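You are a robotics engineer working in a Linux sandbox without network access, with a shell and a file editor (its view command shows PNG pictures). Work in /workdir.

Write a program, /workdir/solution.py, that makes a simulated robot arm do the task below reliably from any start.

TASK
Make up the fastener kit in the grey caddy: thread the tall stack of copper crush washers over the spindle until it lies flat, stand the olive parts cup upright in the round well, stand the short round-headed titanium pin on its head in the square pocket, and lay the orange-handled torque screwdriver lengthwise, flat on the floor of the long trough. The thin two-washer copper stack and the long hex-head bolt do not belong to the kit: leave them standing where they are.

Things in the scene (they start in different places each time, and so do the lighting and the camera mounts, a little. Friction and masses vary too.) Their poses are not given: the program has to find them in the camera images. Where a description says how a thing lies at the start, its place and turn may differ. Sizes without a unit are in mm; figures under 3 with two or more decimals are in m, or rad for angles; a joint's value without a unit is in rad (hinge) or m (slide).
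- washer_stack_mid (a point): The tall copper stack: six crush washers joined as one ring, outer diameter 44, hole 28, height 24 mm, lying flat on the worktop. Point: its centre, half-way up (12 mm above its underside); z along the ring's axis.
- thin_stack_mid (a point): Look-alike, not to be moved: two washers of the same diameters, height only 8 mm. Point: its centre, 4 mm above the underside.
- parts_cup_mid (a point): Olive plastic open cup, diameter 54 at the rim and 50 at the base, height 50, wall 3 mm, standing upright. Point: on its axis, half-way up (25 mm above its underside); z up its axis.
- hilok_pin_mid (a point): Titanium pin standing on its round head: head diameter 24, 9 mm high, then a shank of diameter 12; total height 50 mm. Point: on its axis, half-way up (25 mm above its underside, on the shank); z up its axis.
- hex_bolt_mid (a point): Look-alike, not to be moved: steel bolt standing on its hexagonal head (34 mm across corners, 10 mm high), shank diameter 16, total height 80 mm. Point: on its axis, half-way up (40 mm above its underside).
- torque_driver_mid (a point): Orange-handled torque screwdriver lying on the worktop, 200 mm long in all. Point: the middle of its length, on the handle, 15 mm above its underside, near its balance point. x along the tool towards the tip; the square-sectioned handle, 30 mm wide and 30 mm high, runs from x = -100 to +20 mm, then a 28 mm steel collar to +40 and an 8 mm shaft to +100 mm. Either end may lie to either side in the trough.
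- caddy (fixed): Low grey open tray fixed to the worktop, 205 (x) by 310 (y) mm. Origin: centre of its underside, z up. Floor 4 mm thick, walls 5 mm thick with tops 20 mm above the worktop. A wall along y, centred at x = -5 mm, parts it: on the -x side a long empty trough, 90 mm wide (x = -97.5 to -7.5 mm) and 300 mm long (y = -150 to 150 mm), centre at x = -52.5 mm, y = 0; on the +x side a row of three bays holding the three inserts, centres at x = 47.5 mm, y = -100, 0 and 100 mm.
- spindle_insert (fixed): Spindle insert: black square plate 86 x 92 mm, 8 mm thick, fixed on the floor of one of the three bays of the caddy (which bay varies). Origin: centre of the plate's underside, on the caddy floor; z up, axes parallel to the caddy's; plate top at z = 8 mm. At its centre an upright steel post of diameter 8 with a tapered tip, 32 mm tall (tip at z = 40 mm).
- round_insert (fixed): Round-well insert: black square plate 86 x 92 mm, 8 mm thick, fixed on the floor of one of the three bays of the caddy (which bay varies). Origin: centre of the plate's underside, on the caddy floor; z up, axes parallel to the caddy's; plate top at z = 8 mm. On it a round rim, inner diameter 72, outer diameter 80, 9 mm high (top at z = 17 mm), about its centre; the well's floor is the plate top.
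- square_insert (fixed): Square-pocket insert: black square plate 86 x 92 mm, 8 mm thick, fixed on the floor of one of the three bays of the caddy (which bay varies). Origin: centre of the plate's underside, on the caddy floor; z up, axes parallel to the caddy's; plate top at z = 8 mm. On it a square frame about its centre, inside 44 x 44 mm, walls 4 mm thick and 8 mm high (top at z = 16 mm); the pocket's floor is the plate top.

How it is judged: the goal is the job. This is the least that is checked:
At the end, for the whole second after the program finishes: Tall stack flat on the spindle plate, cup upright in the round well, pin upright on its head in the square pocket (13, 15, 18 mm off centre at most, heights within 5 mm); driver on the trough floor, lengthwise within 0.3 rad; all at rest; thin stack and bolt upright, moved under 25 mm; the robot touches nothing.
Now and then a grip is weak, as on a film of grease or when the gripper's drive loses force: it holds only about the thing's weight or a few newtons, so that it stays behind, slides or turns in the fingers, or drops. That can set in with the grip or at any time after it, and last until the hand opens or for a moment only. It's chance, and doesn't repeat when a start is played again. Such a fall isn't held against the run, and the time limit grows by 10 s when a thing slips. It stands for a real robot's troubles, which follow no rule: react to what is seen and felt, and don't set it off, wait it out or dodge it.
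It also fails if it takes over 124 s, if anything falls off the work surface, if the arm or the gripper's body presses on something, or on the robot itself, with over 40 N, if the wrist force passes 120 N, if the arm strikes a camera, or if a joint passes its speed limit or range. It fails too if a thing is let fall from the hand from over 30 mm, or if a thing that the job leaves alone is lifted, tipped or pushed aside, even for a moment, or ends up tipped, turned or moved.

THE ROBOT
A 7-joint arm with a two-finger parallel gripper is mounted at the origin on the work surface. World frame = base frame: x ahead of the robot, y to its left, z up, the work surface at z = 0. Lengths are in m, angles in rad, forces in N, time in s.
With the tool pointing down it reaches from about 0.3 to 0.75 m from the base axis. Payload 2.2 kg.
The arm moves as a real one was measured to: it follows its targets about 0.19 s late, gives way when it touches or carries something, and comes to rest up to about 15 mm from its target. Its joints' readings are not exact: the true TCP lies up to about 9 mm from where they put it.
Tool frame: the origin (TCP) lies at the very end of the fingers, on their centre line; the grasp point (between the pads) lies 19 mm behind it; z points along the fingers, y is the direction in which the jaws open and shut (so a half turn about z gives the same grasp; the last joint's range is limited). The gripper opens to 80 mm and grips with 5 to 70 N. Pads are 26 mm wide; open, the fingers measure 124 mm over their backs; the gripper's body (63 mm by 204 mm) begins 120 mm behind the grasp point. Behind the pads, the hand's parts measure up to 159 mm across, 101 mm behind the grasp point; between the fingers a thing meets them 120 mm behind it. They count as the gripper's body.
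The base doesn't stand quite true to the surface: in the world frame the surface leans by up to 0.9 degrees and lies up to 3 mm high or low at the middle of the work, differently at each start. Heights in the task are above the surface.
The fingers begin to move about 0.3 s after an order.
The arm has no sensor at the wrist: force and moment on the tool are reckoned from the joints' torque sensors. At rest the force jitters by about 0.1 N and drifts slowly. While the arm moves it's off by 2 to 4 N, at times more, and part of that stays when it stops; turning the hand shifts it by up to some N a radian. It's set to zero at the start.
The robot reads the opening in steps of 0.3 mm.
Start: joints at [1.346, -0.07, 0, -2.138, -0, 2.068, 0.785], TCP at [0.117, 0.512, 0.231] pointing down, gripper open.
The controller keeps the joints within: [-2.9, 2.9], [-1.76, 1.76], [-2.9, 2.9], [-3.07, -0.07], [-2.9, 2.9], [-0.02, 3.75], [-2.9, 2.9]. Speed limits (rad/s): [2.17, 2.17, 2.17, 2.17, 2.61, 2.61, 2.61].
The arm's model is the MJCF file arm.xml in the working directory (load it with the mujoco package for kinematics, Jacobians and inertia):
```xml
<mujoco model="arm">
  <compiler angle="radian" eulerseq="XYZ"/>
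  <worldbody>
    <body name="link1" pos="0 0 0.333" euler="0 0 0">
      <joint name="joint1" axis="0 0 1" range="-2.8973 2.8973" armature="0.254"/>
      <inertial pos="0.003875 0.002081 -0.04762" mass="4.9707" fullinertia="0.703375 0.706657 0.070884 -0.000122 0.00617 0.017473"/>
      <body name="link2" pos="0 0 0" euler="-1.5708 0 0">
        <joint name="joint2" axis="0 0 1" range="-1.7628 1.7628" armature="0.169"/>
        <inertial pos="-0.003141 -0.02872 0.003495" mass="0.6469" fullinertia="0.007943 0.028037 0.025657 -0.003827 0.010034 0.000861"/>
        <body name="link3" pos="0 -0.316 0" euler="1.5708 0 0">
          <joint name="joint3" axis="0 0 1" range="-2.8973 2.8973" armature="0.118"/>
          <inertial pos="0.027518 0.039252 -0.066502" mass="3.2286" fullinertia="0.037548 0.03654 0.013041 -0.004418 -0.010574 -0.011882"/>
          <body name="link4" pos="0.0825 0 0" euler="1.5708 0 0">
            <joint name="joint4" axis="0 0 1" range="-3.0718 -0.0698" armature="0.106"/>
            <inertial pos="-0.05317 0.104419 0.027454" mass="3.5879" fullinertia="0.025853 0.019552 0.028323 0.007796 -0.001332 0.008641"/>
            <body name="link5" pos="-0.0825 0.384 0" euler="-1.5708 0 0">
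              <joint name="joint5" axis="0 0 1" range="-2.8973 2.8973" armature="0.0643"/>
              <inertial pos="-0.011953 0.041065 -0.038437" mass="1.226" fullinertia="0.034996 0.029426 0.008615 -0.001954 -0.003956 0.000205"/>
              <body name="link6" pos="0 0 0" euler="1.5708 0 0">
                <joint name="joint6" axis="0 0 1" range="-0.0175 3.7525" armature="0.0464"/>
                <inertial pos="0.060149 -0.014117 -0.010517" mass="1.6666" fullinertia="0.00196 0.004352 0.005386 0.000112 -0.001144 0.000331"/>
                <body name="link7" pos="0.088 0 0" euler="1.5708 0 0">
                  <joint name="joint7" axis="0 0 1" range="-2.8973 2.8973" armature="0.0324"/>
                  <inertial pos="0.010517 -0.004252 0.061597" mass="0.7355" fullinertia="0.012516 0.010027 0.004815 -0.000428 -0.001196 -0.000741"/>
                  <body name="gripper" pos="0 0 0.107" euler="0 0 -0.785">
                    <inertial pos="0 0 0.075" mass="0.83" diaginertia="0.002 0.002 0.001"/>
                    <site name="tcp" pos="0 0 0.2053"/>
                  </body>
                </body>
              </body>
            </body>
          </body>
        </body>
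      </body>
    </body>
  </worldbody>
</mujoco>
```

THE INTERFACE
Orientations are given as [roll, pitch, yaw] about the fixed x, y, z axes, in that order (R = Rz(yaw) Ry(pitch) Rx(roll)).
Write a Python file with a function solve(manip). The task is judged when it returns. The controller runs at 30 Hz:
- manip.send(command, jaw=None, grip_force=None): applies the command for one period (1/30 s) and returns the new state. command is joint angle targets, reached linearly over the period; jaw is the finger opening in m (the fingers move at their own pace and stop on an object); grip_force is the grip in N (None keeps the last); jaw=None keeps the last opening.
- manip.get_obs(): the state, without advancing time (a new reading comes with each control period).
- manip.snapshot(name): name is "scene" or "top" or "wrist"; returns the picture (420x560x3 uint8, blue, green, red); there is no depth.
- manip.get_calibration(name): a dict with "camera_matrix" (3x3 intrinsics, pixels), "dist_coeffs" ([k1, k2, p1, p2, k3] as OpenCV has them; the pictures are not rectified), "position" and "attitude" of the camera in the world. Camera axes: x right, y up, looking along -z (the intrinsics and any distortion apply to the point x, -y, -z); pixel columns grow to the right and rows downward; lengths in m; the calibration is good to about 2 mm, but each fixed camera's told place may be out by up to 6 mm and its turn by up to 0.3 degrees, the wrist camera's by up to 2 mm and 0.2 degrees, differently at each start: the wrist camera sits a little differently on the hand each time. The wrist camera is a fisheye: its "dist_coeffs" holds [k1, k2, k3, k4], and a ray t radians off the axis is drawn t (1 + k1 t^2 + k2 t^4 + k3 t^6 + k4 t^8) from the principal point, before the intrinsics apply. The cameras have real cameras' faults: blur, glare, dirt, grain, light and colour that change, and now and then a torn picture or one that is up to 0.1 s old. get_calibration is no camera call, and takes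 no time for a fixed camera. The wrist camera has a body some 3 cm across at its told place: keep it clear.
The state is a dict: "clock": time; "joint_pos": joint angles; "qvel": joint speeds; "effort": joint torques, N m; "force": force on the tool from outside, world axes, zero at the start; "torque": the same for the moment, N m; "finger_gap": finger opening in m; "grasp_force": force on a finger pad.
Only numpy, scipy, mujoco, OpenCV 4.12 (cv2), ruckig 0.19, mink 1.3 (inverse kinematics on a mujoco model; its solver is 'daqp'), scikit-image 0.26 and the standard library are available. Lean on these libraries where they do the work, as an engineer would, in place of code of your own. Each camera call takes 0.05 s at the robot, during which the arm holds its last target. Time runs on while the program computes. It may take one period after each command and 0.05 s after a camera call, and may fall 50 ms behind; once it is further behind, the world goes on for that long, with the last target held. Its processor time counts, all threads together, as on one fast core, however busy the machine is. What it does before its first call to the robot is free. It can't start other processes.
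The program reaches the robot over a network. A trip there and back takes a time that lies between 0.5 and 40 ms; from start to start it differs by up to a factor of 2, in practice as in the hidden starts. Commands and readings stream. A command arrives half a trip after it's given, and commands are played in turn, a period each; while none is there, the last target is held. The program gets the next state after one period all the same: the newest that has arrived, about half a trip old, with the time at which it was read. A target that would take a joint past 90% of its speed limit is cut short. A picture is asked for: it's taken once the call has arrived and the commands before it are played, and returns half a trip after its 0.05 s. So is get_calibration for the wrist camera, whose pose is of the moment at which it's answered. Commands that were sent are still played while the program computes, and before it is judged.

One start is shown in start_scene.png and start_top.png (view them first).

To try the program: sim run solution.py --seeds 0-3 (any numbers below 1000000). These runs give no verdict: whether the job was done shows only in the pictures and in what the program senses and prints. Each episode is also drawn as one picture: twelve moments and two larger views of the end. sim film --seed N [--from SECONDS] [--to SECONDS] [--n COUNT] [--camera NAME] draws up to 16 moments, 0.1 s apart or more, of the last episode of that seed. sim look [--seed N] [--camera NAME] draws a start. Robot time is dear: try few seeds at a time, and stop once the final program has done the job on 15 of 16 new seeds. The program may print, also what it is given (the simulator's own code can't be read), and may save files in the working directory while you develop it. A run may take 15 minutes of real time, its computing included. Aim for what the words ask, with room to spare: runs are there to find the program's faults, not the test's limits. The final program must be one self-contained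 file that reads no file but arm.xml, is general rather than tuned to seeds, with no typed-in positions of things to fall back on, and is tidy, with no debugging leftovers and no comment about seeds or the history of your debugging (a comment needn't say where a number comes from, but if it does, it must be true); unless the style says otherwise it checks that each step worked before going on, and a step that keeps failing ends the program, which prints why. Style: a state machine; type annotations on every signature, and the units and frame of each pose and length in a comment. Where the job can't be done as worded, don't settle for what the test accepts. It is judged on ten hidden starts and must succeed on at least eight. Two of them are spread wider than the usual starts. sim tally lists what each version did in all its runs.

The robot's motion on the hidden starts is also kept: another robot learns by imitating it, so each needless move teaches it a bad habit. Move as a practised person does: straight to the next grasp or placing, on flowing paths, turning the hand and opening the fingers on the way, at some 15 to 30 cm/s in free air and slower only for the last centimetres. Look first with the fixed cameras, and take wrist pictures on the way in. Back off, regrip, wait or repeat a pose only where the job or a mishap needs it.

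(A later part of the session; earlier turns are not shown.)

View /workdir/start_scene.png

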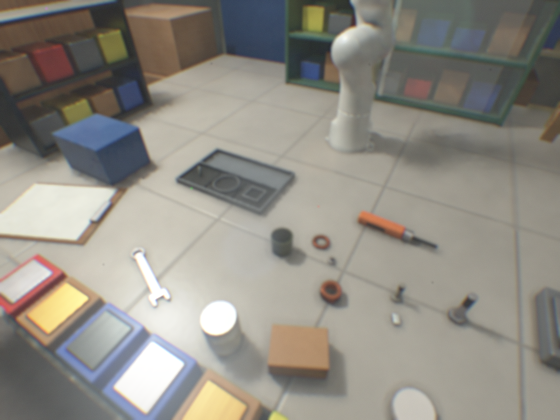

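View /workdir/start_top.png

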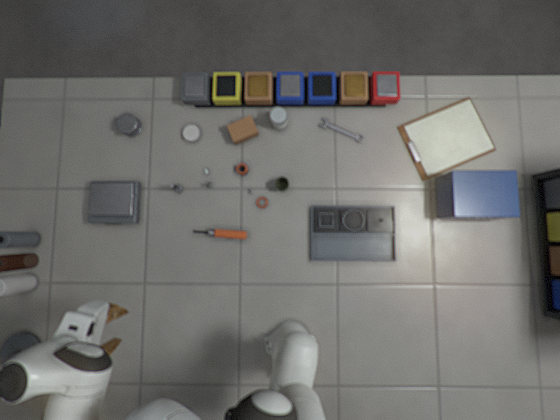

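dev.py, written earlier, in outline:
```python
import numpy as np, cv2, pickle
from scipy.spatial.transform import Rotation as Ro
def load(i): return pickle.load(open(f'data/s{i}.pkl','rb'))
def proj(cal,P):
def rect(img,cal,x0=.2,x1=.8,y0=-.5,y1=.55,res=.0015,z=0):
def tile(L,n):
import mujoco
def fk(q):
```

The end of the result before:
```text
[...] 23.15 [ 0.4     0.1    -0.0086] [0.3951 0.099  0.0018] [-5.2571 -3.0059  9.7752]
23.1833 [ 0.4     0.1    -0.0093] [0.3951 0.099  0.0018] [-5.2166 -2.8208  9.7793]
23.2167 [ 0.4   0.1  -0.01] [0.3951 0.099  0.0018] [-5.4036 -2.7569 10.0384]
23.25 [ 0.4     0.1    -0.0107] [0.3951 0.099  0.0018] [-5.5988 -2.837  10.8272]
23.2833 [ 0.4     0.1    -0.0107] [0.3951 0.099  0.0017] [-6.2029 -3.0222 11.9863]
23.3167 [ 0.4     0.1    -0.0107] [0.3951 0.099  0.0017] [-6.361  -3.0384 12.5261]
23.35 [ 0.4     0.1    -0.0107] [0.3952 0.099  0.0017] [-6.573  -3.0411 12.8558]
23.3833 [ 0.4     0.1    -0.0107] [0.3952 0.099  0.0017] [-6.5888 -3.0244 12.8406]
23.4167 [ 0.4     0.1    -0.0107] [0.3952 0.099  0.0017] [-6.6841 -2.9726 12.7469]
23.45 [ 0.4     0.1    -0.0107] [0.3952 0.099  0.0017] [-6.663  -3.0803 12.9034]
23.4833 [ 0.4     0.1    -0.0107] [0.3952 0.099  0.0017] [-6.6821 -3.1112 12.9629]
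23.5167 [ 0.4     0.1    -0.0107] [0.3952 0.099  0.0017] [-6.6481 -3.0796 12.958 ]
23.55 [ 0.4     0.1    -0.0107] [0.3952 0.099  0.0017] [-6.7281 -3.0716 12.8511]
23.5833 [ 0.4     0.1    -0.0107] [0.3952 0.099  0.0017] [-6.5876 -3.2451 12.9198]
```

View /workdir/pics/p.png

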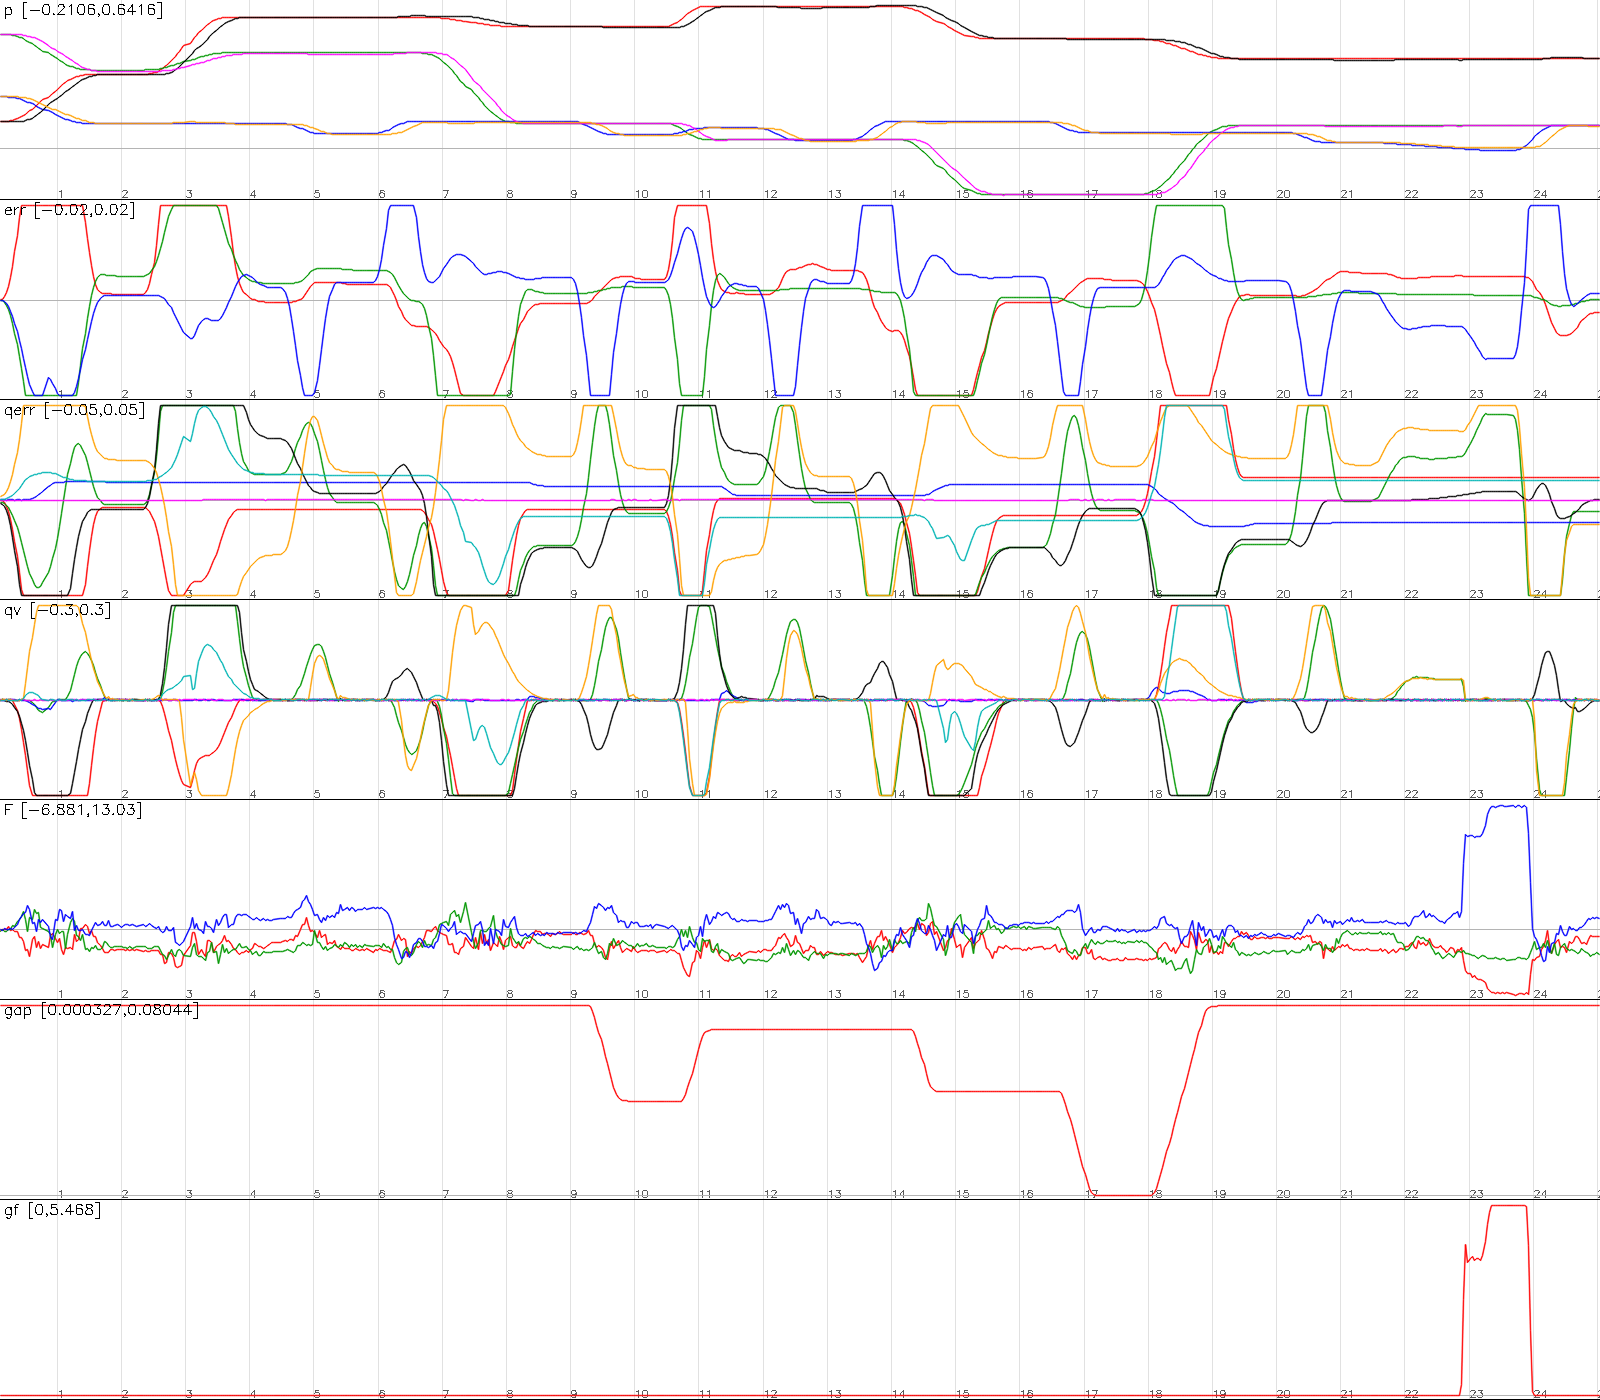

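```bash
cd /workdir; cat >> dev.py <<'E'
_G=[[(249,198),(311,141),(186,80),(144,121),(294,79),(245,133),(120,159)],
[(263,131),(305,159),(198,224),(89,218),(288,94),(222,108),(164,93)],
[(341,109),(220,80),(82,142),(292,170),(170,173),(254,130),(161,98)],
[(340,67),(318,149),(252,148),(162,102),(202,180),(213,141),(131,128)],
[(234,93),(286,186),(103,214),(158,163),(168,123),(264,135),(133,129)],
[(134,111),(302,153),(301,75),(182,142),(219,178),(250,149),(204,64)],
[(160,229),(200,79),(237,120),(157,141),(303,173),(281,106),(157,108)],
[(333,195),(114,172),(211,143),(182,106),(271,117),(182,183),(154,136)],
[(186,138),(222,178),(315,51),(287,181),(130,155),(252,148),(137,113)],
[(341,239),(152,189),(305,170),(136,136),(192,90),(228,150),(168,125)],
[(69,182),(229,69),(327,103),(272,172),(197,150),(235,121),(163,137)],
[(351,195),(273,112),(151,174),(52,258),(210,188),(269,157),(152,124)],
[(215,120),(298,96),(116,225),(136,134),(209,172),(255,100),(171,165)],
[(365,103),(285,159),(233,92),(121,173),(76,174),(217,132),(130,132)],
[(145,134),(283,86),(199,112),(241,241),(311,169),(260,140),(110,117)],
[(319,146),(291,195),(150,237),(141,183),(187,88),(235,115),(127,121)],
[(223,148),(114,174),(316,93),(253,93),(209,80),(276,146),(149,125)],
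[(286,194),(189,101),(77,181),(336,132),(182,192),(233,123),(153,143)]]
GT=np.array([[(.8-v*.0015,.55-u*.0015,0) for u,v in g] for g in _G])
def crop(im,c,r,s):
    return cv2.resize(cv2.getRectSubPix(im,(2*r,2*r),(float(c[0]),float(c[1]))),None,fx=s,fy=s,interpolation=cv2.INTER_CUBIC)
E
python -c "
from dev import *
for cam,r,s in (('scene',28,2),('top',14,4)):
  T=[]
  for i in range(18):
    d=load(i); im=np.mean(d[cam],0).astype(np.uint8)
    for g in GT[i]:
      c=crop(im,proj(d[cam+'_cal'],g+[0,0,.015]),r,s); T.append(np.clip(c*(150/np.median(c)),0,255).astype(np.uint8))
  cv2.imwrite(f'pics/c_{cam}.png',tile(T,14))
L,P=pickle.load(open('data/exp1.pkl','rb'))
cv2.imwrite('pics/z.png',tile([crop(P[k][0],c,66,4) for k,c in ((8,(315,235)),(10,(320,250)),(5,(330,260)),(2,(350,225)),(14,(170,220)),(14,(460,220)))],3))
"
```

View /workdir/pics/c_scene.png

View /workdir/pics/c_top.png

View /workdir/pics/z.png

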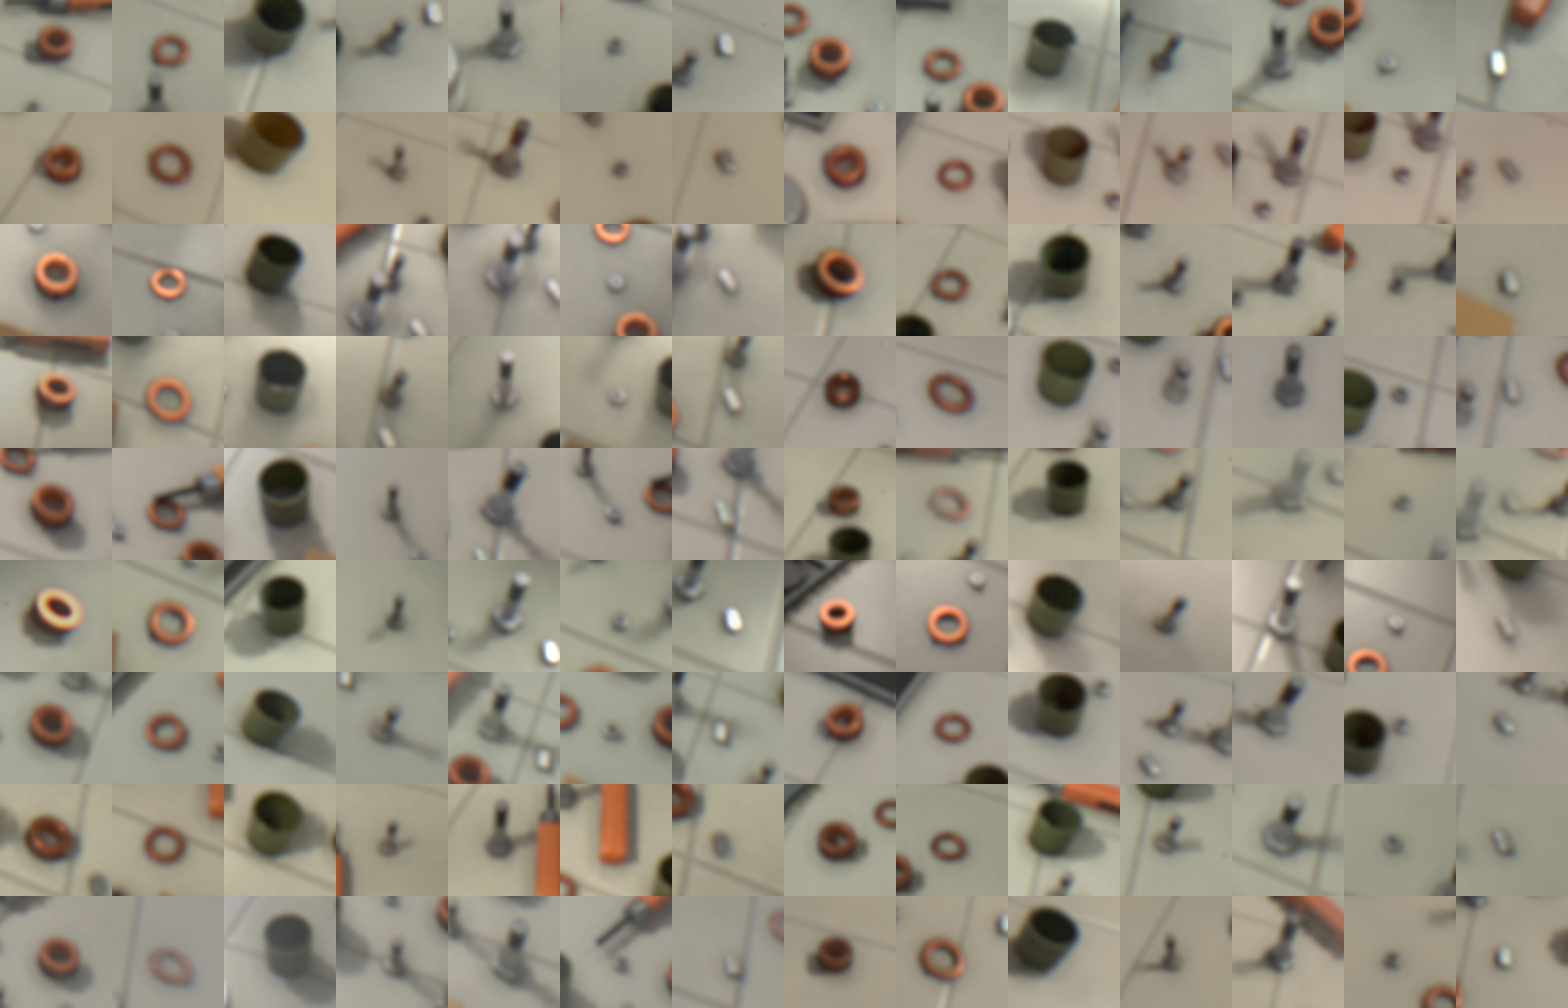

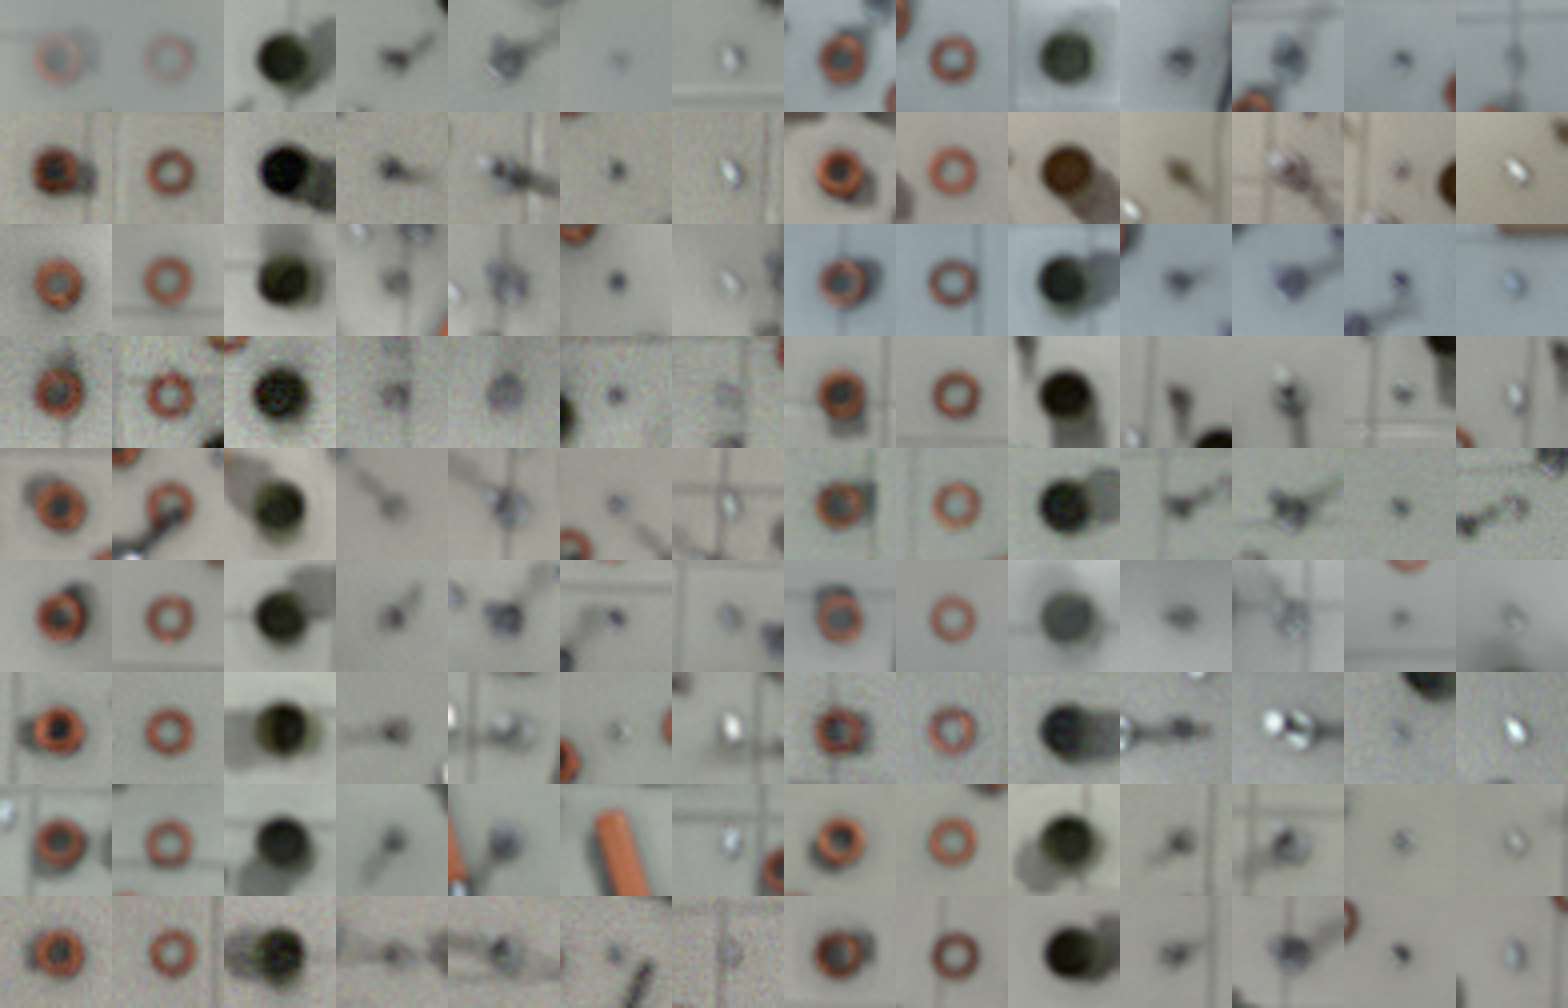

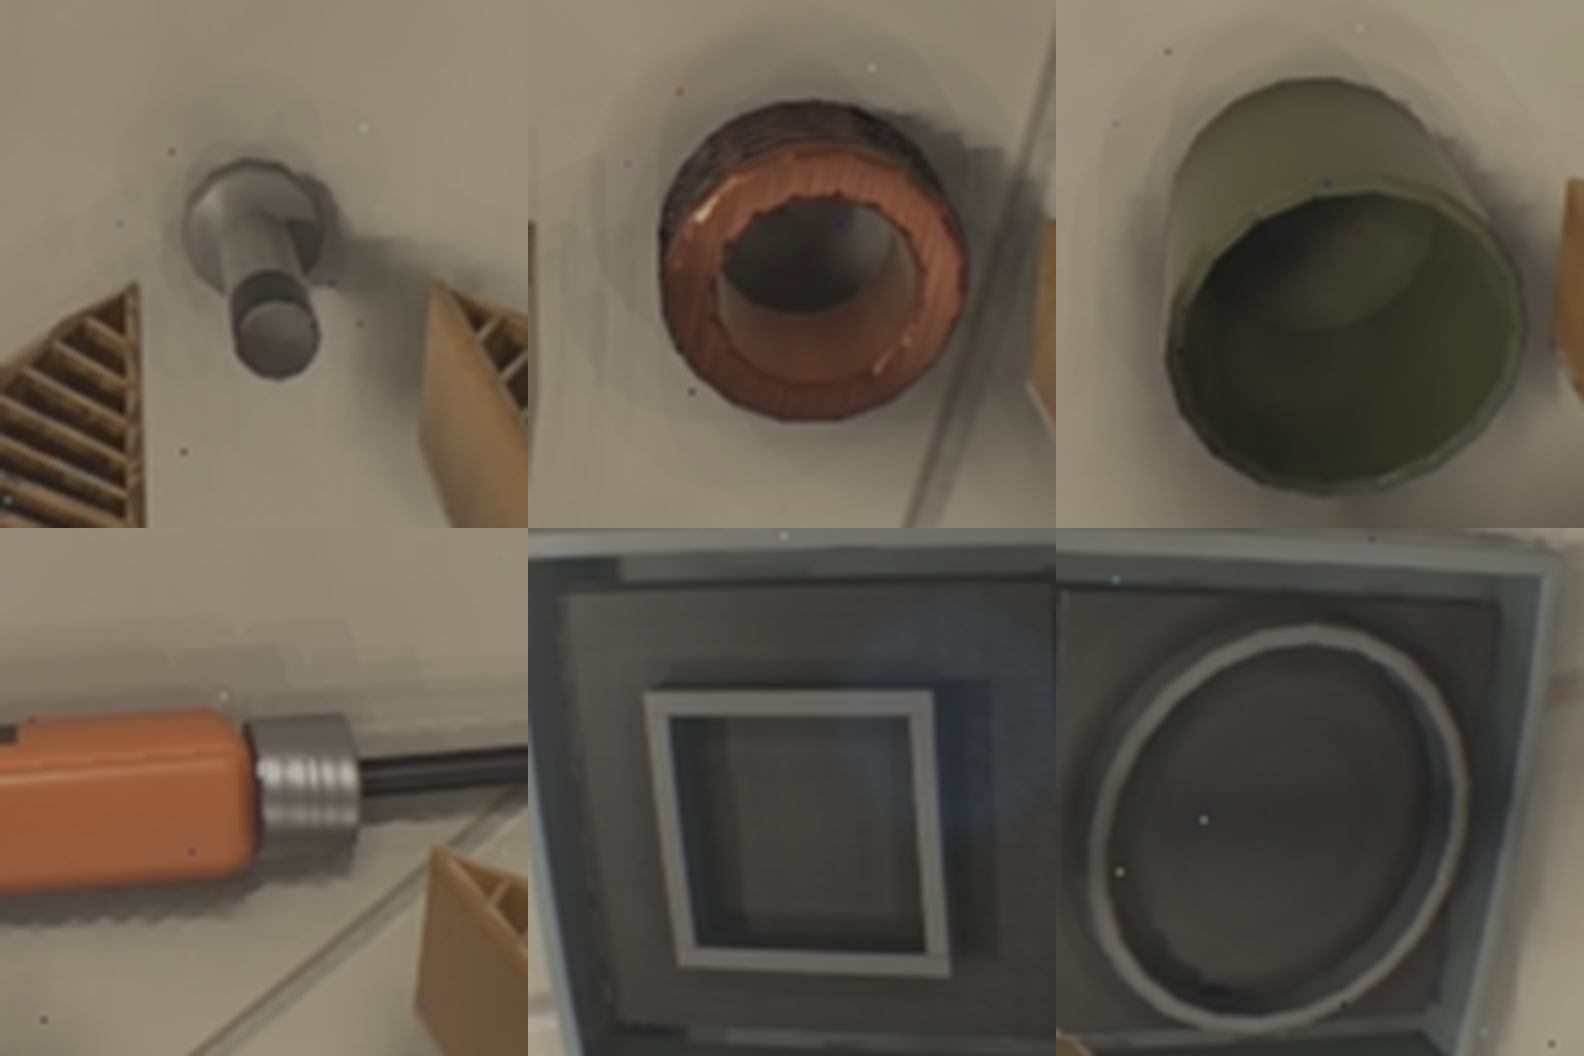

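```bash
cd /workdir; mkdir -p src; cat > src/a_head.py <<'E'
"""Make up the fastener kit: washer stack, cup, pin and torque driver go into the caddy.

The fixed cameras give a rough map of the worktop. On the way in to each grasp and each
placing, wrist pictures are matched with edge models of the things and correct the goal.
A state machine (class Job) runs the steps, checks each one and recovers from slips.

Conventions: lengths in m, angles in rad, forces in N, times in s, image places in px.
Poses and points are in the world (robot base) frame unless a comment says otherwise.
"""
from __future__ import annotations

import itertools
from collections import deque
from dataclasses import dataclass, field, replace
from enum import Enum, auto
from typing import Any, Callable, Iterable, Sequence

import cv2
import mink
import mujoco
import numpy as np
import ruckig
from scipy.optimize import least_squares
from scipy.spatial.transform import Rotation

Array = np.ndarray
UP = np.array([0.0, 0.0, 1.0])

cv2.setNumThreads(1)


class JobError(Exception):
    """The job cannot go on; the message says why."""


E
cat > src/b_geom.py <<'E'
# --------------------------------------------------------------------------- geometry

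@dataclass(frozen=True)
class Pose:
    p: Array  # origin, m, in the parent frame
    R: Array  # the axes as columns, in the parent frame

    def __matmul__(self, other: Pose) -> Pose:
        return Pose(self.p + self.R @ other.p, self.R @ other.R)

    def inverse(self) -> Pose:
        return Pose(-self.R.T @ self.p, self.R.T)

    def apply(self, points: Array) -> Array:
        """Points (m) from this frame into the parent frame."""
        return points @ self.R.T + self.p

    def local(self, points: Array) -> Array:
        """Points (m) from the parent frame into this frame."""
        return (points - self.p) @ self.R

    def moved(self, shift: Array) -> Pose:
        """The same pose shifted (m, parent frame)."""
        return Pose(self.p + shift, self.R)


def turn(vector: Sequence[float] | Array) -> Array:
    """Rotation matrix of a rotation vector (rad)."""
    return cv2.Rodrigues(np.asarray(vector, float))[0]


def turn_vector(rotation: Array) -> Array:
    """Rotation vector (rad) of a rotation matrix."""
    return Rotation.from_matrix(rotation).as_rotvec()


def lying(heading: float) -> Array:
    """Rotation that lays a shape's z axis level, along the heading (rad, world)."""
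    return turn(UP * heading) @ turn([0, np.pi / 2, 0])


def heading_of(vector: Array) -> float:
    """Direction (rad) of a vector in the xy plane."""
    return float(np.arctan2(vector[1], vector[0]))


def flat_distance(a: Array, b: Array) -> float:
    """Horizontal distance (m) between two world points."""
    return float(np.hypot(a[0] - b[0], a[1] - b[1]))


@dataclass(frozen=True)
class Tube:
    """A cylinder or cone about the z axis. All sizes in m, in the shape's frame."""
    z0: float
    z1: float
    r0: float  # outer radius at z0
    r1: float  # outer radius at z1
    wall: float = np.inf  # wall thickness; infinite if solid
    x: float = 0.0
    y: float = 0.0

    def depth(self, points: Array) -> Array:
        """How far (m) each point (shape frame) lies inside; negative outside."""
        z = points[..., 2]
        radius = self.r0 + (self.r1 - self.r0) * (z - self.z0) / (self.z1 - self.z0)
        inward = radius - np.hypot(points[..., 0] - self.x, points[..., 1] - self.y)
        return np.minimum(np.minimum(inward, self.wall - inward),
                          np.minimum(z - self.z0, self.z1 - z))

    def outlines(self, eye: Array, step: float) -> list[Array]:
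        """Rims and silhouettes seen from the eye, as polylines (m, shape frame)."""
        lines = []
        for inset in (0.0, self.wall) if self.wall < self.r0 else (0.0,):
            for z, r in ((self.z0, self.r0 - inset), (self.z1, self.r1 - inset)):
                a = np.linspace(0, 2 * np.pi, max(9, int(2 * np.pi * r / step)))
                lines.append(np.stack([self.x + r * np.cos(a), self.y + r * np.sin(a),
                                       np.full_like(a, z)], 1))
        towards = eye[:2] - (self.x, self.y)
        half = np.arccos(min(1.0, self.r0 / (np.hypot(*towards) + 1e-9)))
        for a in heading_of(towards) + np.array([-half, half]) if half else ():
            ends = [(self.x + r * np.cos(a), self.y + r * np.sin(a), z)
                    for z, r in ((self.z0, self.r0), (self.z1, self.r1))]
            lines.append(np.linspace(*ends, 2 + int((self.z1 - self.z0) / step)))
        return lines


@dataclass(frozen=True)
class Box:
    """A block, or a rectangular frame open along z. All sizes in m, in the shape's frame."""
    z0: float
    z1: float
    half_x: float
    half_y: float
    wall: float = np.inf  # wall thickness; infinite if solid
    x: float = 0.0
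    y: float = 0.0

    def depth(self, points: Array) -> Array:
        """How far (m) each point (shape frame) lies inside; negative outside."""
        z = points[..., 2]
        inward = np.minimum(self.half_x - np.abs(points[..., 0] - self.x),
                            self.half_y - np.abs(points[..., 1] - self.y))
        return np.minimum(np.minimum(inward, self.wall - inward),
                          np.minimum(z - self.z0, self.z1 - z))

    def outlines(self, eye: Array, step: float) -> list[Array]:
        """The edges as polylines (m, shape frame); they are the same from any eye."""
        lines = []
        signs = np.array([[1, 1, 0], [-1, 1, 0], [-1, -1, 0], [1, -1, 0]])
        for inset in (0.0, self.wall) if self.wall < self.half_x else (0.0,):
            low = signs * (self.half_x - inset, self.half_y - inset, 0) + (self.x, self.y, self.z0)
            high = low + UP * (self.z1 - self.z0)
            for i in range(4):
                for a, b in ((low[i - 1], low[i]), (high[i - 1], high[i]), (low[i], high[i])):
                    count = 1 + int(np.abs(b - a).max() / step)
                    lines.append(a + np.arange(count + 1)[:, None] / count * (b - a))
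        return lines


@dataclass(frozen=True)
class Shape:
    solids: tuple[Tube | Box, ...]
    step: float  # spacing of edge samples, m

    def depth(self, points: Array) -> Array:
        """How far (m) each point (shape frame) lies inside; negative outside."""
        return np.max([solid.depth(points) for solid in self.solids], axis=0)

    def points(self, pose: Pose) -> Array:
        """Points (m) all along the edges, in the pose's parent frame."""
        return pose.apply(np.vstack([line for solid in self.solids
                                     for line in solid.outlines(pose.R.T @ UP, self.step)]))

    def visible_edges(self, pose: Pose, eye: Array) -> Array:
        """Ends (2 x n x 3, m, shape frame) of the edge pieces seen from a world point."""
        eye = pose.local(eye)
        lines = [line for solid in self.solids for line in solid.outlines(eye, self.step)]
        ends = np.array([np.vstack([line[:-1] for line in lines]),
                         np.vstack([line[1:] for line in lines])])
        middle = ends.mean(0)
        ray = eye - middle
        ray /= np.linalg.norm(ray, axis=1, keepdims=True)
        probes = (middle + SIGHT_PROBES * ray).astype(np.float32)
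        return ends[:, self.depth(probes).max(0) < 3e-4]


SIGHT_PROBES = np.geomspace(0.0015, 0.07, 16)[:, None, None]  # along a line of sight, m

# Each loose thing's frame has its origin at mid length and z along its axis.
STACK = Shape((Tube(-0.012, 0.012, 0.022, 0.022, 0.008),), 0.003)
THIN_STACK = Shape((Tube(-0.004, 0.004, 0.022, 0.022, 0.008),), 0.003)
CUP = Shape((Tube(-0.025, 0.025, 0.025, 0.027, 0.003),), 0.004)
PIN = Shape((Tube(-0.025, -0.016, 0.012, 0.012), Tube(-0.016, 0.025, 0.006, 0.006)), 0.002)
BOLT = Shape((Tube(-0.04, -0.03, 0.016, 0.016), Tube(-0.03, 0.04, 0.008, 0.008)), 0.003)
DRIVER = Shape((Box(-0.1, 0.02, 0.015, 0.015), Tube(0.02, 0.04, 0.014, 0.014),
                Tube(0.04, 0.1, 0.004, 0.004)), 0.005)

# Caddy frame, m: origin at the centre of its underside, z up.
CADDY_WALLS = (Box(0, 0.02, 0.1025, 0.155, 0.005), Box(0.004, 0.02, 0.0025, 0.15, x=-0.005))
BAY_X, BAY_YS, PLATE_TOP = 0.0475, (-0.1, 0.0, 0.1), 0.012
TROUGH_X, TROUGH_FLOOR = -0.0525, 0.004


def insert_solids(round_y: float, square_y: float) -> tuple[Tube, Box]:
    """The well's rim and the pocket's frame, in the bays at these y (m, caddy frame)."""
    return (Tube(PLATE_TOP, 0.021, 0.04, 0.04, 0.004, BAY_X, round_y),
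            Box(PLATE_TOP, 0.020, 0.026, 0.026, 0.004, BAY_X, square_y))


E
cat > src/c_vis.py <<'E'
# --------------------------------------------------------------------------- pictures

@dataclass(frozen=True)
class Camera:
    matrix: Array  # intrinsics, px
    distortion: Array  # five coefficients, or four for the fisheye
    pose: Pose  # optical frame (x right, y down, z ahead) in the world, m

    @staticmethod
    def from_calibration(told: dict[str, Any]) -> Camera:
        axes = Rotation.from_euler("xyz", told["attitude"]).as_matrix() * (1, -1, -1)
        return Camera(np.array(told["camera_matrix"], float), np.array(told["dist_coeffs"], float),
                      Pose(np.array(told["position"], float), axes))

    def project(self, points: Array) -> Array:
        """Pixels of world points (m)."""
        model = cv2.fisheye if len(self.distortion) == 4 else cv2
        local = self.pose.local(points).reshape(-1, 1, 3)
        local[..., 2] = np.maximum(local[..., 2], 0.6 * np.hypot(local[..., 0], local[..., 1]))
        pixels = model.projectPoints(local, np.zeros(3), np.zeros(3), self.matrix, self.distortion)
        return pixels[0].reshape(points.shape[:-1] + (2,))

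    def zoomed(self, factor: float) -> Camera:
        """The camera of a picture enlarged by the factor."""
        shift = (factor - 1) / 2
        zoom = np.array([[factor, 0, shift], [0, factor, shift], [0, 0, 1]])
        return replace(self, matrix=zoom @ self.matrix)


@dataclass(frozen=True)
class Grid:
    """A level raster of square tiles; rows run along world x and columns along world y."""
    corner: Array  # xy of the first cell, m, world
    tiles: tuple[int, int]
    cell: float  # m
    tile_cells: int

    @property
    def size(self) -> tuple[int, int]:
        return self.tiles[0] * self.tile_cells, self.tiles[1] * self.tile_cells

    def world(self, cells: Array | Sequence[float], z: float) -> Array:
        """World points (m) of (row, column) cells at height z (m)."""
        xy = self.corner + self.cell * np.asarray(cells)
        return np.concatenate([xy, np.full(xy.shape[:-1] + (1,), z)], -1)

    def points(self, z: float) -> Array:
        """World points (m) of all cells at height z (m)."""
        return self.world(np.moveaxis(np.indices(self.size), 0, -1), z)

    def pixels(self, camera: Camera, z: float) -> Array:
        """Where each cell, at height z (m, world), is drawn (px)."""
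        rows, columns = (np.arange(-1, n // 10 + 1) * 10 + 4.5 for n in self.size)
        sparse = self.world(np.stack(np.meshgrid(rows, columns, indexing="ij"), -1), z)
        dense = cv2.resize(camera.project(sparse).astype(np.float32), None, fx=10, fy=10)
        return dense[10:-10, 10:-10]

    def peak(self, scores: Array, z: float) -> tuple[float, Array]:
        """The best score and its world point (m) at height z (m)."""
        cell = np.unravel_index(scores.argmax(), scores.shape)
        return float(scores[cell]), self.world(cell, z)


def sample(image: Array, pixels: Array) -> Array:
    """Image values at a two-dimensional array of pixels; zero outside the picture."""
    return cv2.remap(image, np.ascontiguousarray(pixels, np.float32), None, cv2.INTER_LINEAR)


def blur(image: Array, sigma: float) -> Array:
    """Gaussian blur; sigma in px."""
    return cv2.GaussianBlur(image, (0, 0), sigma)


class View:
    """A picture, its camera, and the directions of its edges.

    An edge is stored as its doubled angle, so that it matches a model whichever side of it
    is the brighter: the metal parts change from dark to bright with the light.
    """

    def __init__(self, image: Array, camera: Camera, smoothing: float, faint: float) -> None:
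        """smoothing is in px; faint is the relative slope (1/px) at which an edge counts half."""
        self.camera = camera
        self.tones = cv2.log(blur(image.astype(np.float32), smoothing) + 20.0)
        gx = cv2.Scharr(self.tones, -1, 1, 0, scale=1 / 32)
        gy = cv2.Scharr(self.tones, -1, 0, 1, scale=1 / 32)
        mean = np.full((1, 3), 1 / 3)
        xx, yy, xy = (cv2.transform(product, mean) for product in (gx * gx, gy * gy, gx * gy))
        energy = xx + yy
        scale = 1 / (0.6 * energy + blur(energy, 2.5) + faint ** 2)
        self.edges = cv2.merge([(xx - yy) * scale, 2 * xy * scale])
        self.clear = np.ones(energy.shape, np.float32)

    def hide(self, points: Array) -> None:
        """Leave out what is covered by the convex hull of these world points (m)."""
        hull = cv2.convexHull(np.rint(self.camera.project(points)).astype(np.int32))
        for layer in (self.edges, self.clear):
            cv2.fillConvexPoly(layer, hull, 0)
            cv2.polylines(layer, [hull], True, 0, 5)

    def draw(self, ends: Array, pose: Pose) -> tuple[Array, Array, Array]:
        """Middles (px), normals and lengths (px) of edge pieces (m, shape frame) at a pose."""
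        a, b = self.camera.project(pose.apply(ends))
        length = np.linalg.norm(b - a, axis=1) + 1e-9
        return (a + b) / 2, (b - a)[:, ::-1] * (1, -1) / length[:, None], length

    def score(self, shape: Shape, pose: Pose) -> tuple[float, float]:
        """How well the shape's edges show at a world pose (about 0 to 1), and the share in view."""
        middle, normal, length = self.draw(shape.visible_edges(pose, self.camera.pose.p), pose)
        match = (sample(self.edges, middle[None])[0] * doubled(normal)).sum(1)
        seen = sample(self.clear, middle[None])[0] @ length
        return float(match @ length / max(seen, 0.3 * length.sum())), float(seen / length.sum())

    def score_map(self, shape: Shape, rotation: Array, z: float, grid: Grid,
                  wanted: Array | None = None) -> Array:
        """The shape's score with its origin at each wanted cell of the grid, at height z (m)."""
        scores = np.zeros(grid.size, np.float32)
        pixels = grid.pixels(self.camera, z)
        n = grid.tile_cells
        for i, j in np.ndindex(*grid.tiles):
            tile = np.s_[i * n:(i + 1) * n, j * n:(j + 1) * n]
            if wanted is not None and not wanted[tile].any():
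                continue
            if not sample(self.clear, pixels[tile]).any():
                continue
            pose = Pose(grid.world(((i + 0.5) * n, (j + 0.5) * n), z), rotation)
            middle, normal, length = self.draw(shape.visible_edges(pose, self.camera.pose.p), pose)
            offsets = np.rint(middle - self.camera.project(pose.p)).astype(int)
            first, span = offsets.min(0), np.ptp(offsets, axis=0)
            template = np.zeros((span[1] + 1, span[0] + 1, 2), np.float32)
            np.add.at(template, tuple((offsets - first).T[::-1]),
                      doubled(normal) * (length / length.sum())[:, None])
            left, top, width, height = cv2.boundingRect(pixels[tile].reshape(-1, 2))
            shift = np.float32([[1, 0, -left - first[0]], [0, 1, -top - first[1]]])
            window = cv2.warpAffine(self.edges, shift, tuple(span + (width + 1, height + 1)),
                                    flags=cv2.INTER_NEAREST)
            scores[tile] = sample(cv2.matchTemplate(window, template, cv2.TM_CCORR),
                                  pixels[tile] - (left, top))
        return scores

    def refine(self, shape: Shape, pose: Pose, freedom: Array) -> Pose:
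        """Pull the shape's edges onto the picture's.

        freedom is how far the pose may be out along (m) and about (rad) each world axis.
        """
        ends = shape.visible_edges(pose, self.camera.pose.p)

        def varied(change: Array) -> Pose:
            step = change * freedom
            return Pose(pose.p + step[:3], turn(step[3:]) @ pose.R)

        middle, normal, length = self.draw(ends, pose)
        slopes = np.zeros((len(middle), 6))
        for k in np.flatnonzero(freedom):
            nudged = self.draw(ends, varied(0.1 * np.eye(6)[k]))[0]
            slopes[:, k] = ((nudged - middle) * normal).sum(1) / 0.1
        across = np.arange(-8, 8.01, 0.25)  # px
        profile = sample(self.edges, middle[:, None] + across[:, None] * normal[:, None])
        profile = np.maximum(np.einsum("nkc,nc->nk", profile, doubled(normal)), 0) ** 2
        change = np.zeros(6)
        for reach in (2.5, 2.5, 2.0, 2.0, 1.5, 1.5, 1.5, 1.2, 1.2, 1.2, 1.0, 1.0):  # px
            pull = profile * np.exp(-0.5 * ((across - (slopes @ change)[:, None]) / reach) ** 2)
            total = pull.sum(1) + 1e-9
            weighted = slopes.T * (pull.max(1) * length / 2)
            change = np.linalg.solve(weighted @ slopes + np.eye(6), weighted @ (pull @ across / total))
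        return varied(change)


def doubled(normals: Array) -> Array:
    """Unit vectors at twice the angles of the given ones."""
    x, y = normals.T
    return np.stack([x * x - y * y, 2 * x * y], 1)


E
cat > t1.py <<'E'
import os; os.system('cat src/*.py > solution.py')
from dev import *; from solution import *; import time,sys
G=Grid(np.array([.2,-.7]),(6,14),.002,50)
W=G.points(0); r=np.hypot(W[...,0],W[...,1]); want=(r>.3)&(r<.8)
faint=float(sys.argv[1])
for i in range(18):
    d=load(i); V={}
    t=time.process_time()
    for c in ('top','scene'):
        im=cv2.resize(np.mean(d[c],0).astype(np.float32),None,fx=2,fy=2,interpolation=cv2.INTER_CUBIC)
        V[c]=View(im,Camera.from_calibration(d[c+'_cal']).zoomed(2),1.2 if c=='top' else .8,faint)
    t1=time.process_time()-t
    s=f'{i}\n'
    for k,(sh,z) in enumerate(((STACK,.012),(THIN_STACK,.004),(CUP,.025),(PIN,.025),(BOLT,.04))):
        a=V['top'].score_map(sh,np.eye(3),z,G,want);b=V['scene'].score_map(sh,np.eye(3),z,G,want)
        b=cv2.dilate(b,cv2.getStructuringElement(cv2.MORPH_ELLIPSE,(19,19)))
        tot=(a+b)*want; s+='   '
        for j,g in enumerate(GT[i]):
            m=np.hypot(W[...,0]-g[0],W[...,1]-g[1])<.02; c=np.unravel_index((tot*m).argmax(),m.shape); s+=f'{"*" if j==k else " "}{a[c]*100:3.0f}/{b[c]*100:3.0f} '; tot[m]=0
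        sc,p=G.peak(tot,0); s+=f' other {sc:.2f} {p[:2].round(2)}\n'
    if i<10: print(s,end='')
print(t1,time.process_time()-t)
E
python t1.py .015
```

```text
0
   * 43/ 51   45/ 44   49/ 21   17/  5   33/ 13   14/ 11   22/ 12  other 0.64 [ 0.58 -0.38]
     44/ 28 * 44/ 60   49/ 27   24/  4   38/ 22   14/ 18   23/ 18  other 0.64 [ 0.58 -0.39]
     35/ 28   40/ 26 * 45/ 46   11/  9   18/ 14    6/  9   15/ 11  other 0.87 [0.67 0.26]
     34/ 13   31/ 21   27/ 15 * 37/ 34   32/ 27   32/ 26   17/ 19  other 0.45 [ 0.45 -0.56]
     31/ 12   30/ 21   32/ 16   23/ 18 * 32/ 25   17/ 16   21/ 15  other 0.46 [ 0.46 -0.56]
1
   * 55/ 46   66/ 35   50/ 34   30/ 16   40/ 11   17/  8    9/ 11  other 0.56 [0.46 0.23]
     54/ 50 * 67/ 56   48/ 34   33/  9   44/ 17   18/ 13   15/ 11  other 0.60 [ 0.46 -0.09]
     49/ 20   52/ 22 * 56/ 51   11/ 16   22/ 17   11/  4   13/  7  other 0.79 [0.46 0.23]
     32/ 23   46/ 18   20/ 15 * 40/ 38   34/ 31   28/ 19   26/ 23  other 0.56 [0.6  0.32]
     39/ 23   48/ 18   31/ 12   28/ 19 * 34/ 31   18/ 13   17/ 18  other 0.51 [0.6  0.32]
2
   * 51/ 46   61/ 48   46/ 24   22/ 14   19/ 19   14/  8   18/ 13  other 0.64 [ 0.51 -0.11]
     54/ 46 * 65/ 66   47/ 29   22/ 14   24/ 28   15/ 20   21/ 19  other 0.66 [0.66 0.22]
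     24/ 38   32/ 30 * 37/ 50   12/ 11    9/ 13    9/  6   11/ 11  other 0.89 [0.58 0.4 ]
     31/ 15   37/ 27   28/ 17 * 39/ 37   36/ 25   37/ 25   26/ 21  other 0.55 [0.53 0.28]
     37/ 19   38/ 27   21/ 15   22/ 22 * 31/ 41   22/ 15   23/ 14  other 0.57 [0.53 0.28]
3
   * 47/ 49   60/ 46   53/ 27   17/ 13   23/ 17   14/ 10   15/ 12  other 0.70 [0.68 0.03]
     50/ 48 * 70/ 66   53/ 35   20/ 13   27/ 24   15/ 18   20/ 20  other 0.75 [0.69 0.02]
     41/ 19   51/ 21 * 53/ 56   19/ 13   17/ 15   12/ 13    7/  6  other 0.90 [0.56 0.16]
     41/ 21   50/ 19   24/ 18 * 39/ 32   44/ 26   30/ 23   32/ 21  other 0.50 [0.33 0.37]
     33/ 19   46/ 22   33/ 17   23/ 17 * 26/ 41   16/ 12   24/ 13  other 0.60 [0.52 0.23]
4
   * 57/ 55   65/ 42   49/ 26   27/ 10   29/ 15   17/ 11   12/ 11  other 0.75 [0.64 0.19]
     57/ 63 * 64/ 54   49/ 30   32/  5   32/ 18   18/ 17   18/ 14  other 0.75 [0.64 0.2 ]
     44/ 28   47/ 13 * 53/ 55    9/ 17   23/  7   12/  7   11/  8  other 1.02 [0.47 0.38]
     26/ 21   45/ 20   27/ 17 * 36/ 22   25/ 18   42/ 22   22/ 16  other 0.47 [ 0.45 -0.56]
     29/ 23   39/ 22   35/ 19   25/ 14 * 21/ 25   25/ 16   21/ 12  other 0.52 [ 0.45 -0.56]
5
   * 47/ 51   67/ 42   48/ 30   29/  8   36/ 13   12/ 10   16/ 13  other 0.74 [0.63 0.33]
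     46/ 54 * 69/ 64   51/ 29   30/  9   41/ 20   15/ 14   20/ 17  other 0.72 [ 0.62 -0.29]
     38/ 19   51/ 16 * 48/ 51   15/  9   20/  8   16/ 13   12/  7  other 0.82 [0.67 0.09]
     28/ 26   51/ 19   28/ 21 * 43/ 30   37/ 31   37/ 32   31/ 29  other 0.48 [0.45 0.26]
     24/ 24   45/ 24   41/ 23   31/ 20 * 36/ 36   17/ 18   26/ 18  other 0.51 [0.45 0.25]
6
   * 49/ 47   56/ 50   47/ 31   25/  8   44/  9   17/  9   14/ 11  other 0.59 [0.47 0.3 ]
     49/ 44 * 59/ 58   46/ 34   31/ 16   46/ 10   19/ 10   20/ 16  other 0.56 [ 0.69 -0.05]
     42/ 22   30/ 18 * 53/ 47   16/  6   26/ 11   12/ 15   10/  9  other 0.79 [0.6  0.18]
     25/ 22   40/ 18   30/ 16 * 30/ 39   31/ 28   38/ 19   25/ 17  other 0.54 [0.37 0.24]
     31/ 15   37/ 20   28/ 20   26/ 26 * 39/ 27   21/ 16   15/ 15  other 0.52 [ 0.46 -0.57]
7
   * 56/ 41   62/ 45   51/ 30   16/ 14   24/ 19   21/ 14   15/  9  other 0.71 [0.49 0.04]
     55/ 49 * 69/ 62   53/ 37   20/ 17   32/ 26   24/ 21   17/ 13  other 0.78 [0.49 0.04]
     46/ 20   41/ 17 * 42/ 58   14/  7   15/  9   20/ 16    7/  8  other 0.93 [0.57 0.22]
     35/ 21   40/ 18   26/ 16 * 39/ 33   45/ 33   35/ 23   21/ 17  other 0.52 [0.6  0.14]
     44/ 23   34/ 20   33/ 16   24/ 25 * 26/ 48   21/ 11   21/ 15  other 0.66 [0.61 0.13]
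8
   * 58/ 52   41/ 31   51/ 36   27/  9   25/ 14   20/  7   13/ 13  other 0.70 [0.58 0.25]
     57/ 48 * 44/ 44   50/ 33   30/  6   32/ 25   23/ 14   15/ 17  other 0.66 [ 0.5  -0.16]
     47/ 30   34/ 13 * 56/ 41   10/  7   16/  8   12/ 13   10/ 10  other 0.81 [0.7  0.08]
     27/ 19   25/ 17   30/ 13 * 44/ 36   25/ 26   42/ 21   21/ 13  other 0.58 [0.55 0.14]
     33/ 18   34/ 19   27/ 15   37/ 19 * 20/ 34   25/ 12   15/ 10  other 0.44 [0.58 0.25]
9
   * 50/ 42   58/ 34   50/ 27   14/  7   27/ 12   16/ 11   16/ 15  other 0.60 [ 0.63 -0.3 ]
     48/ 39 * 66/ 48   50/ 37   15/ 12   33/ 17   17/ 15   18/ 13  other 0.63 [ 0.63 -0.29]
     45/ 14   41/ 20 * 54/ 48   15/ 14   17/ 11    8/  9   10/ 14  other 0.62 [0.55 0.05]
     35/ 14   35/ 16   24/ 18 * 39/ 32   31/ 22   39/ 23   35/ 20  other 0.55 [0.48 0.19]
     41/ 12   36/ 18   34/ 19   20/ 18 * 29/ 31   22/ 13   19/ 16  other 0.50 [ 0.46 -0.56]
0.06905439999999885 1.3770019410000032
```

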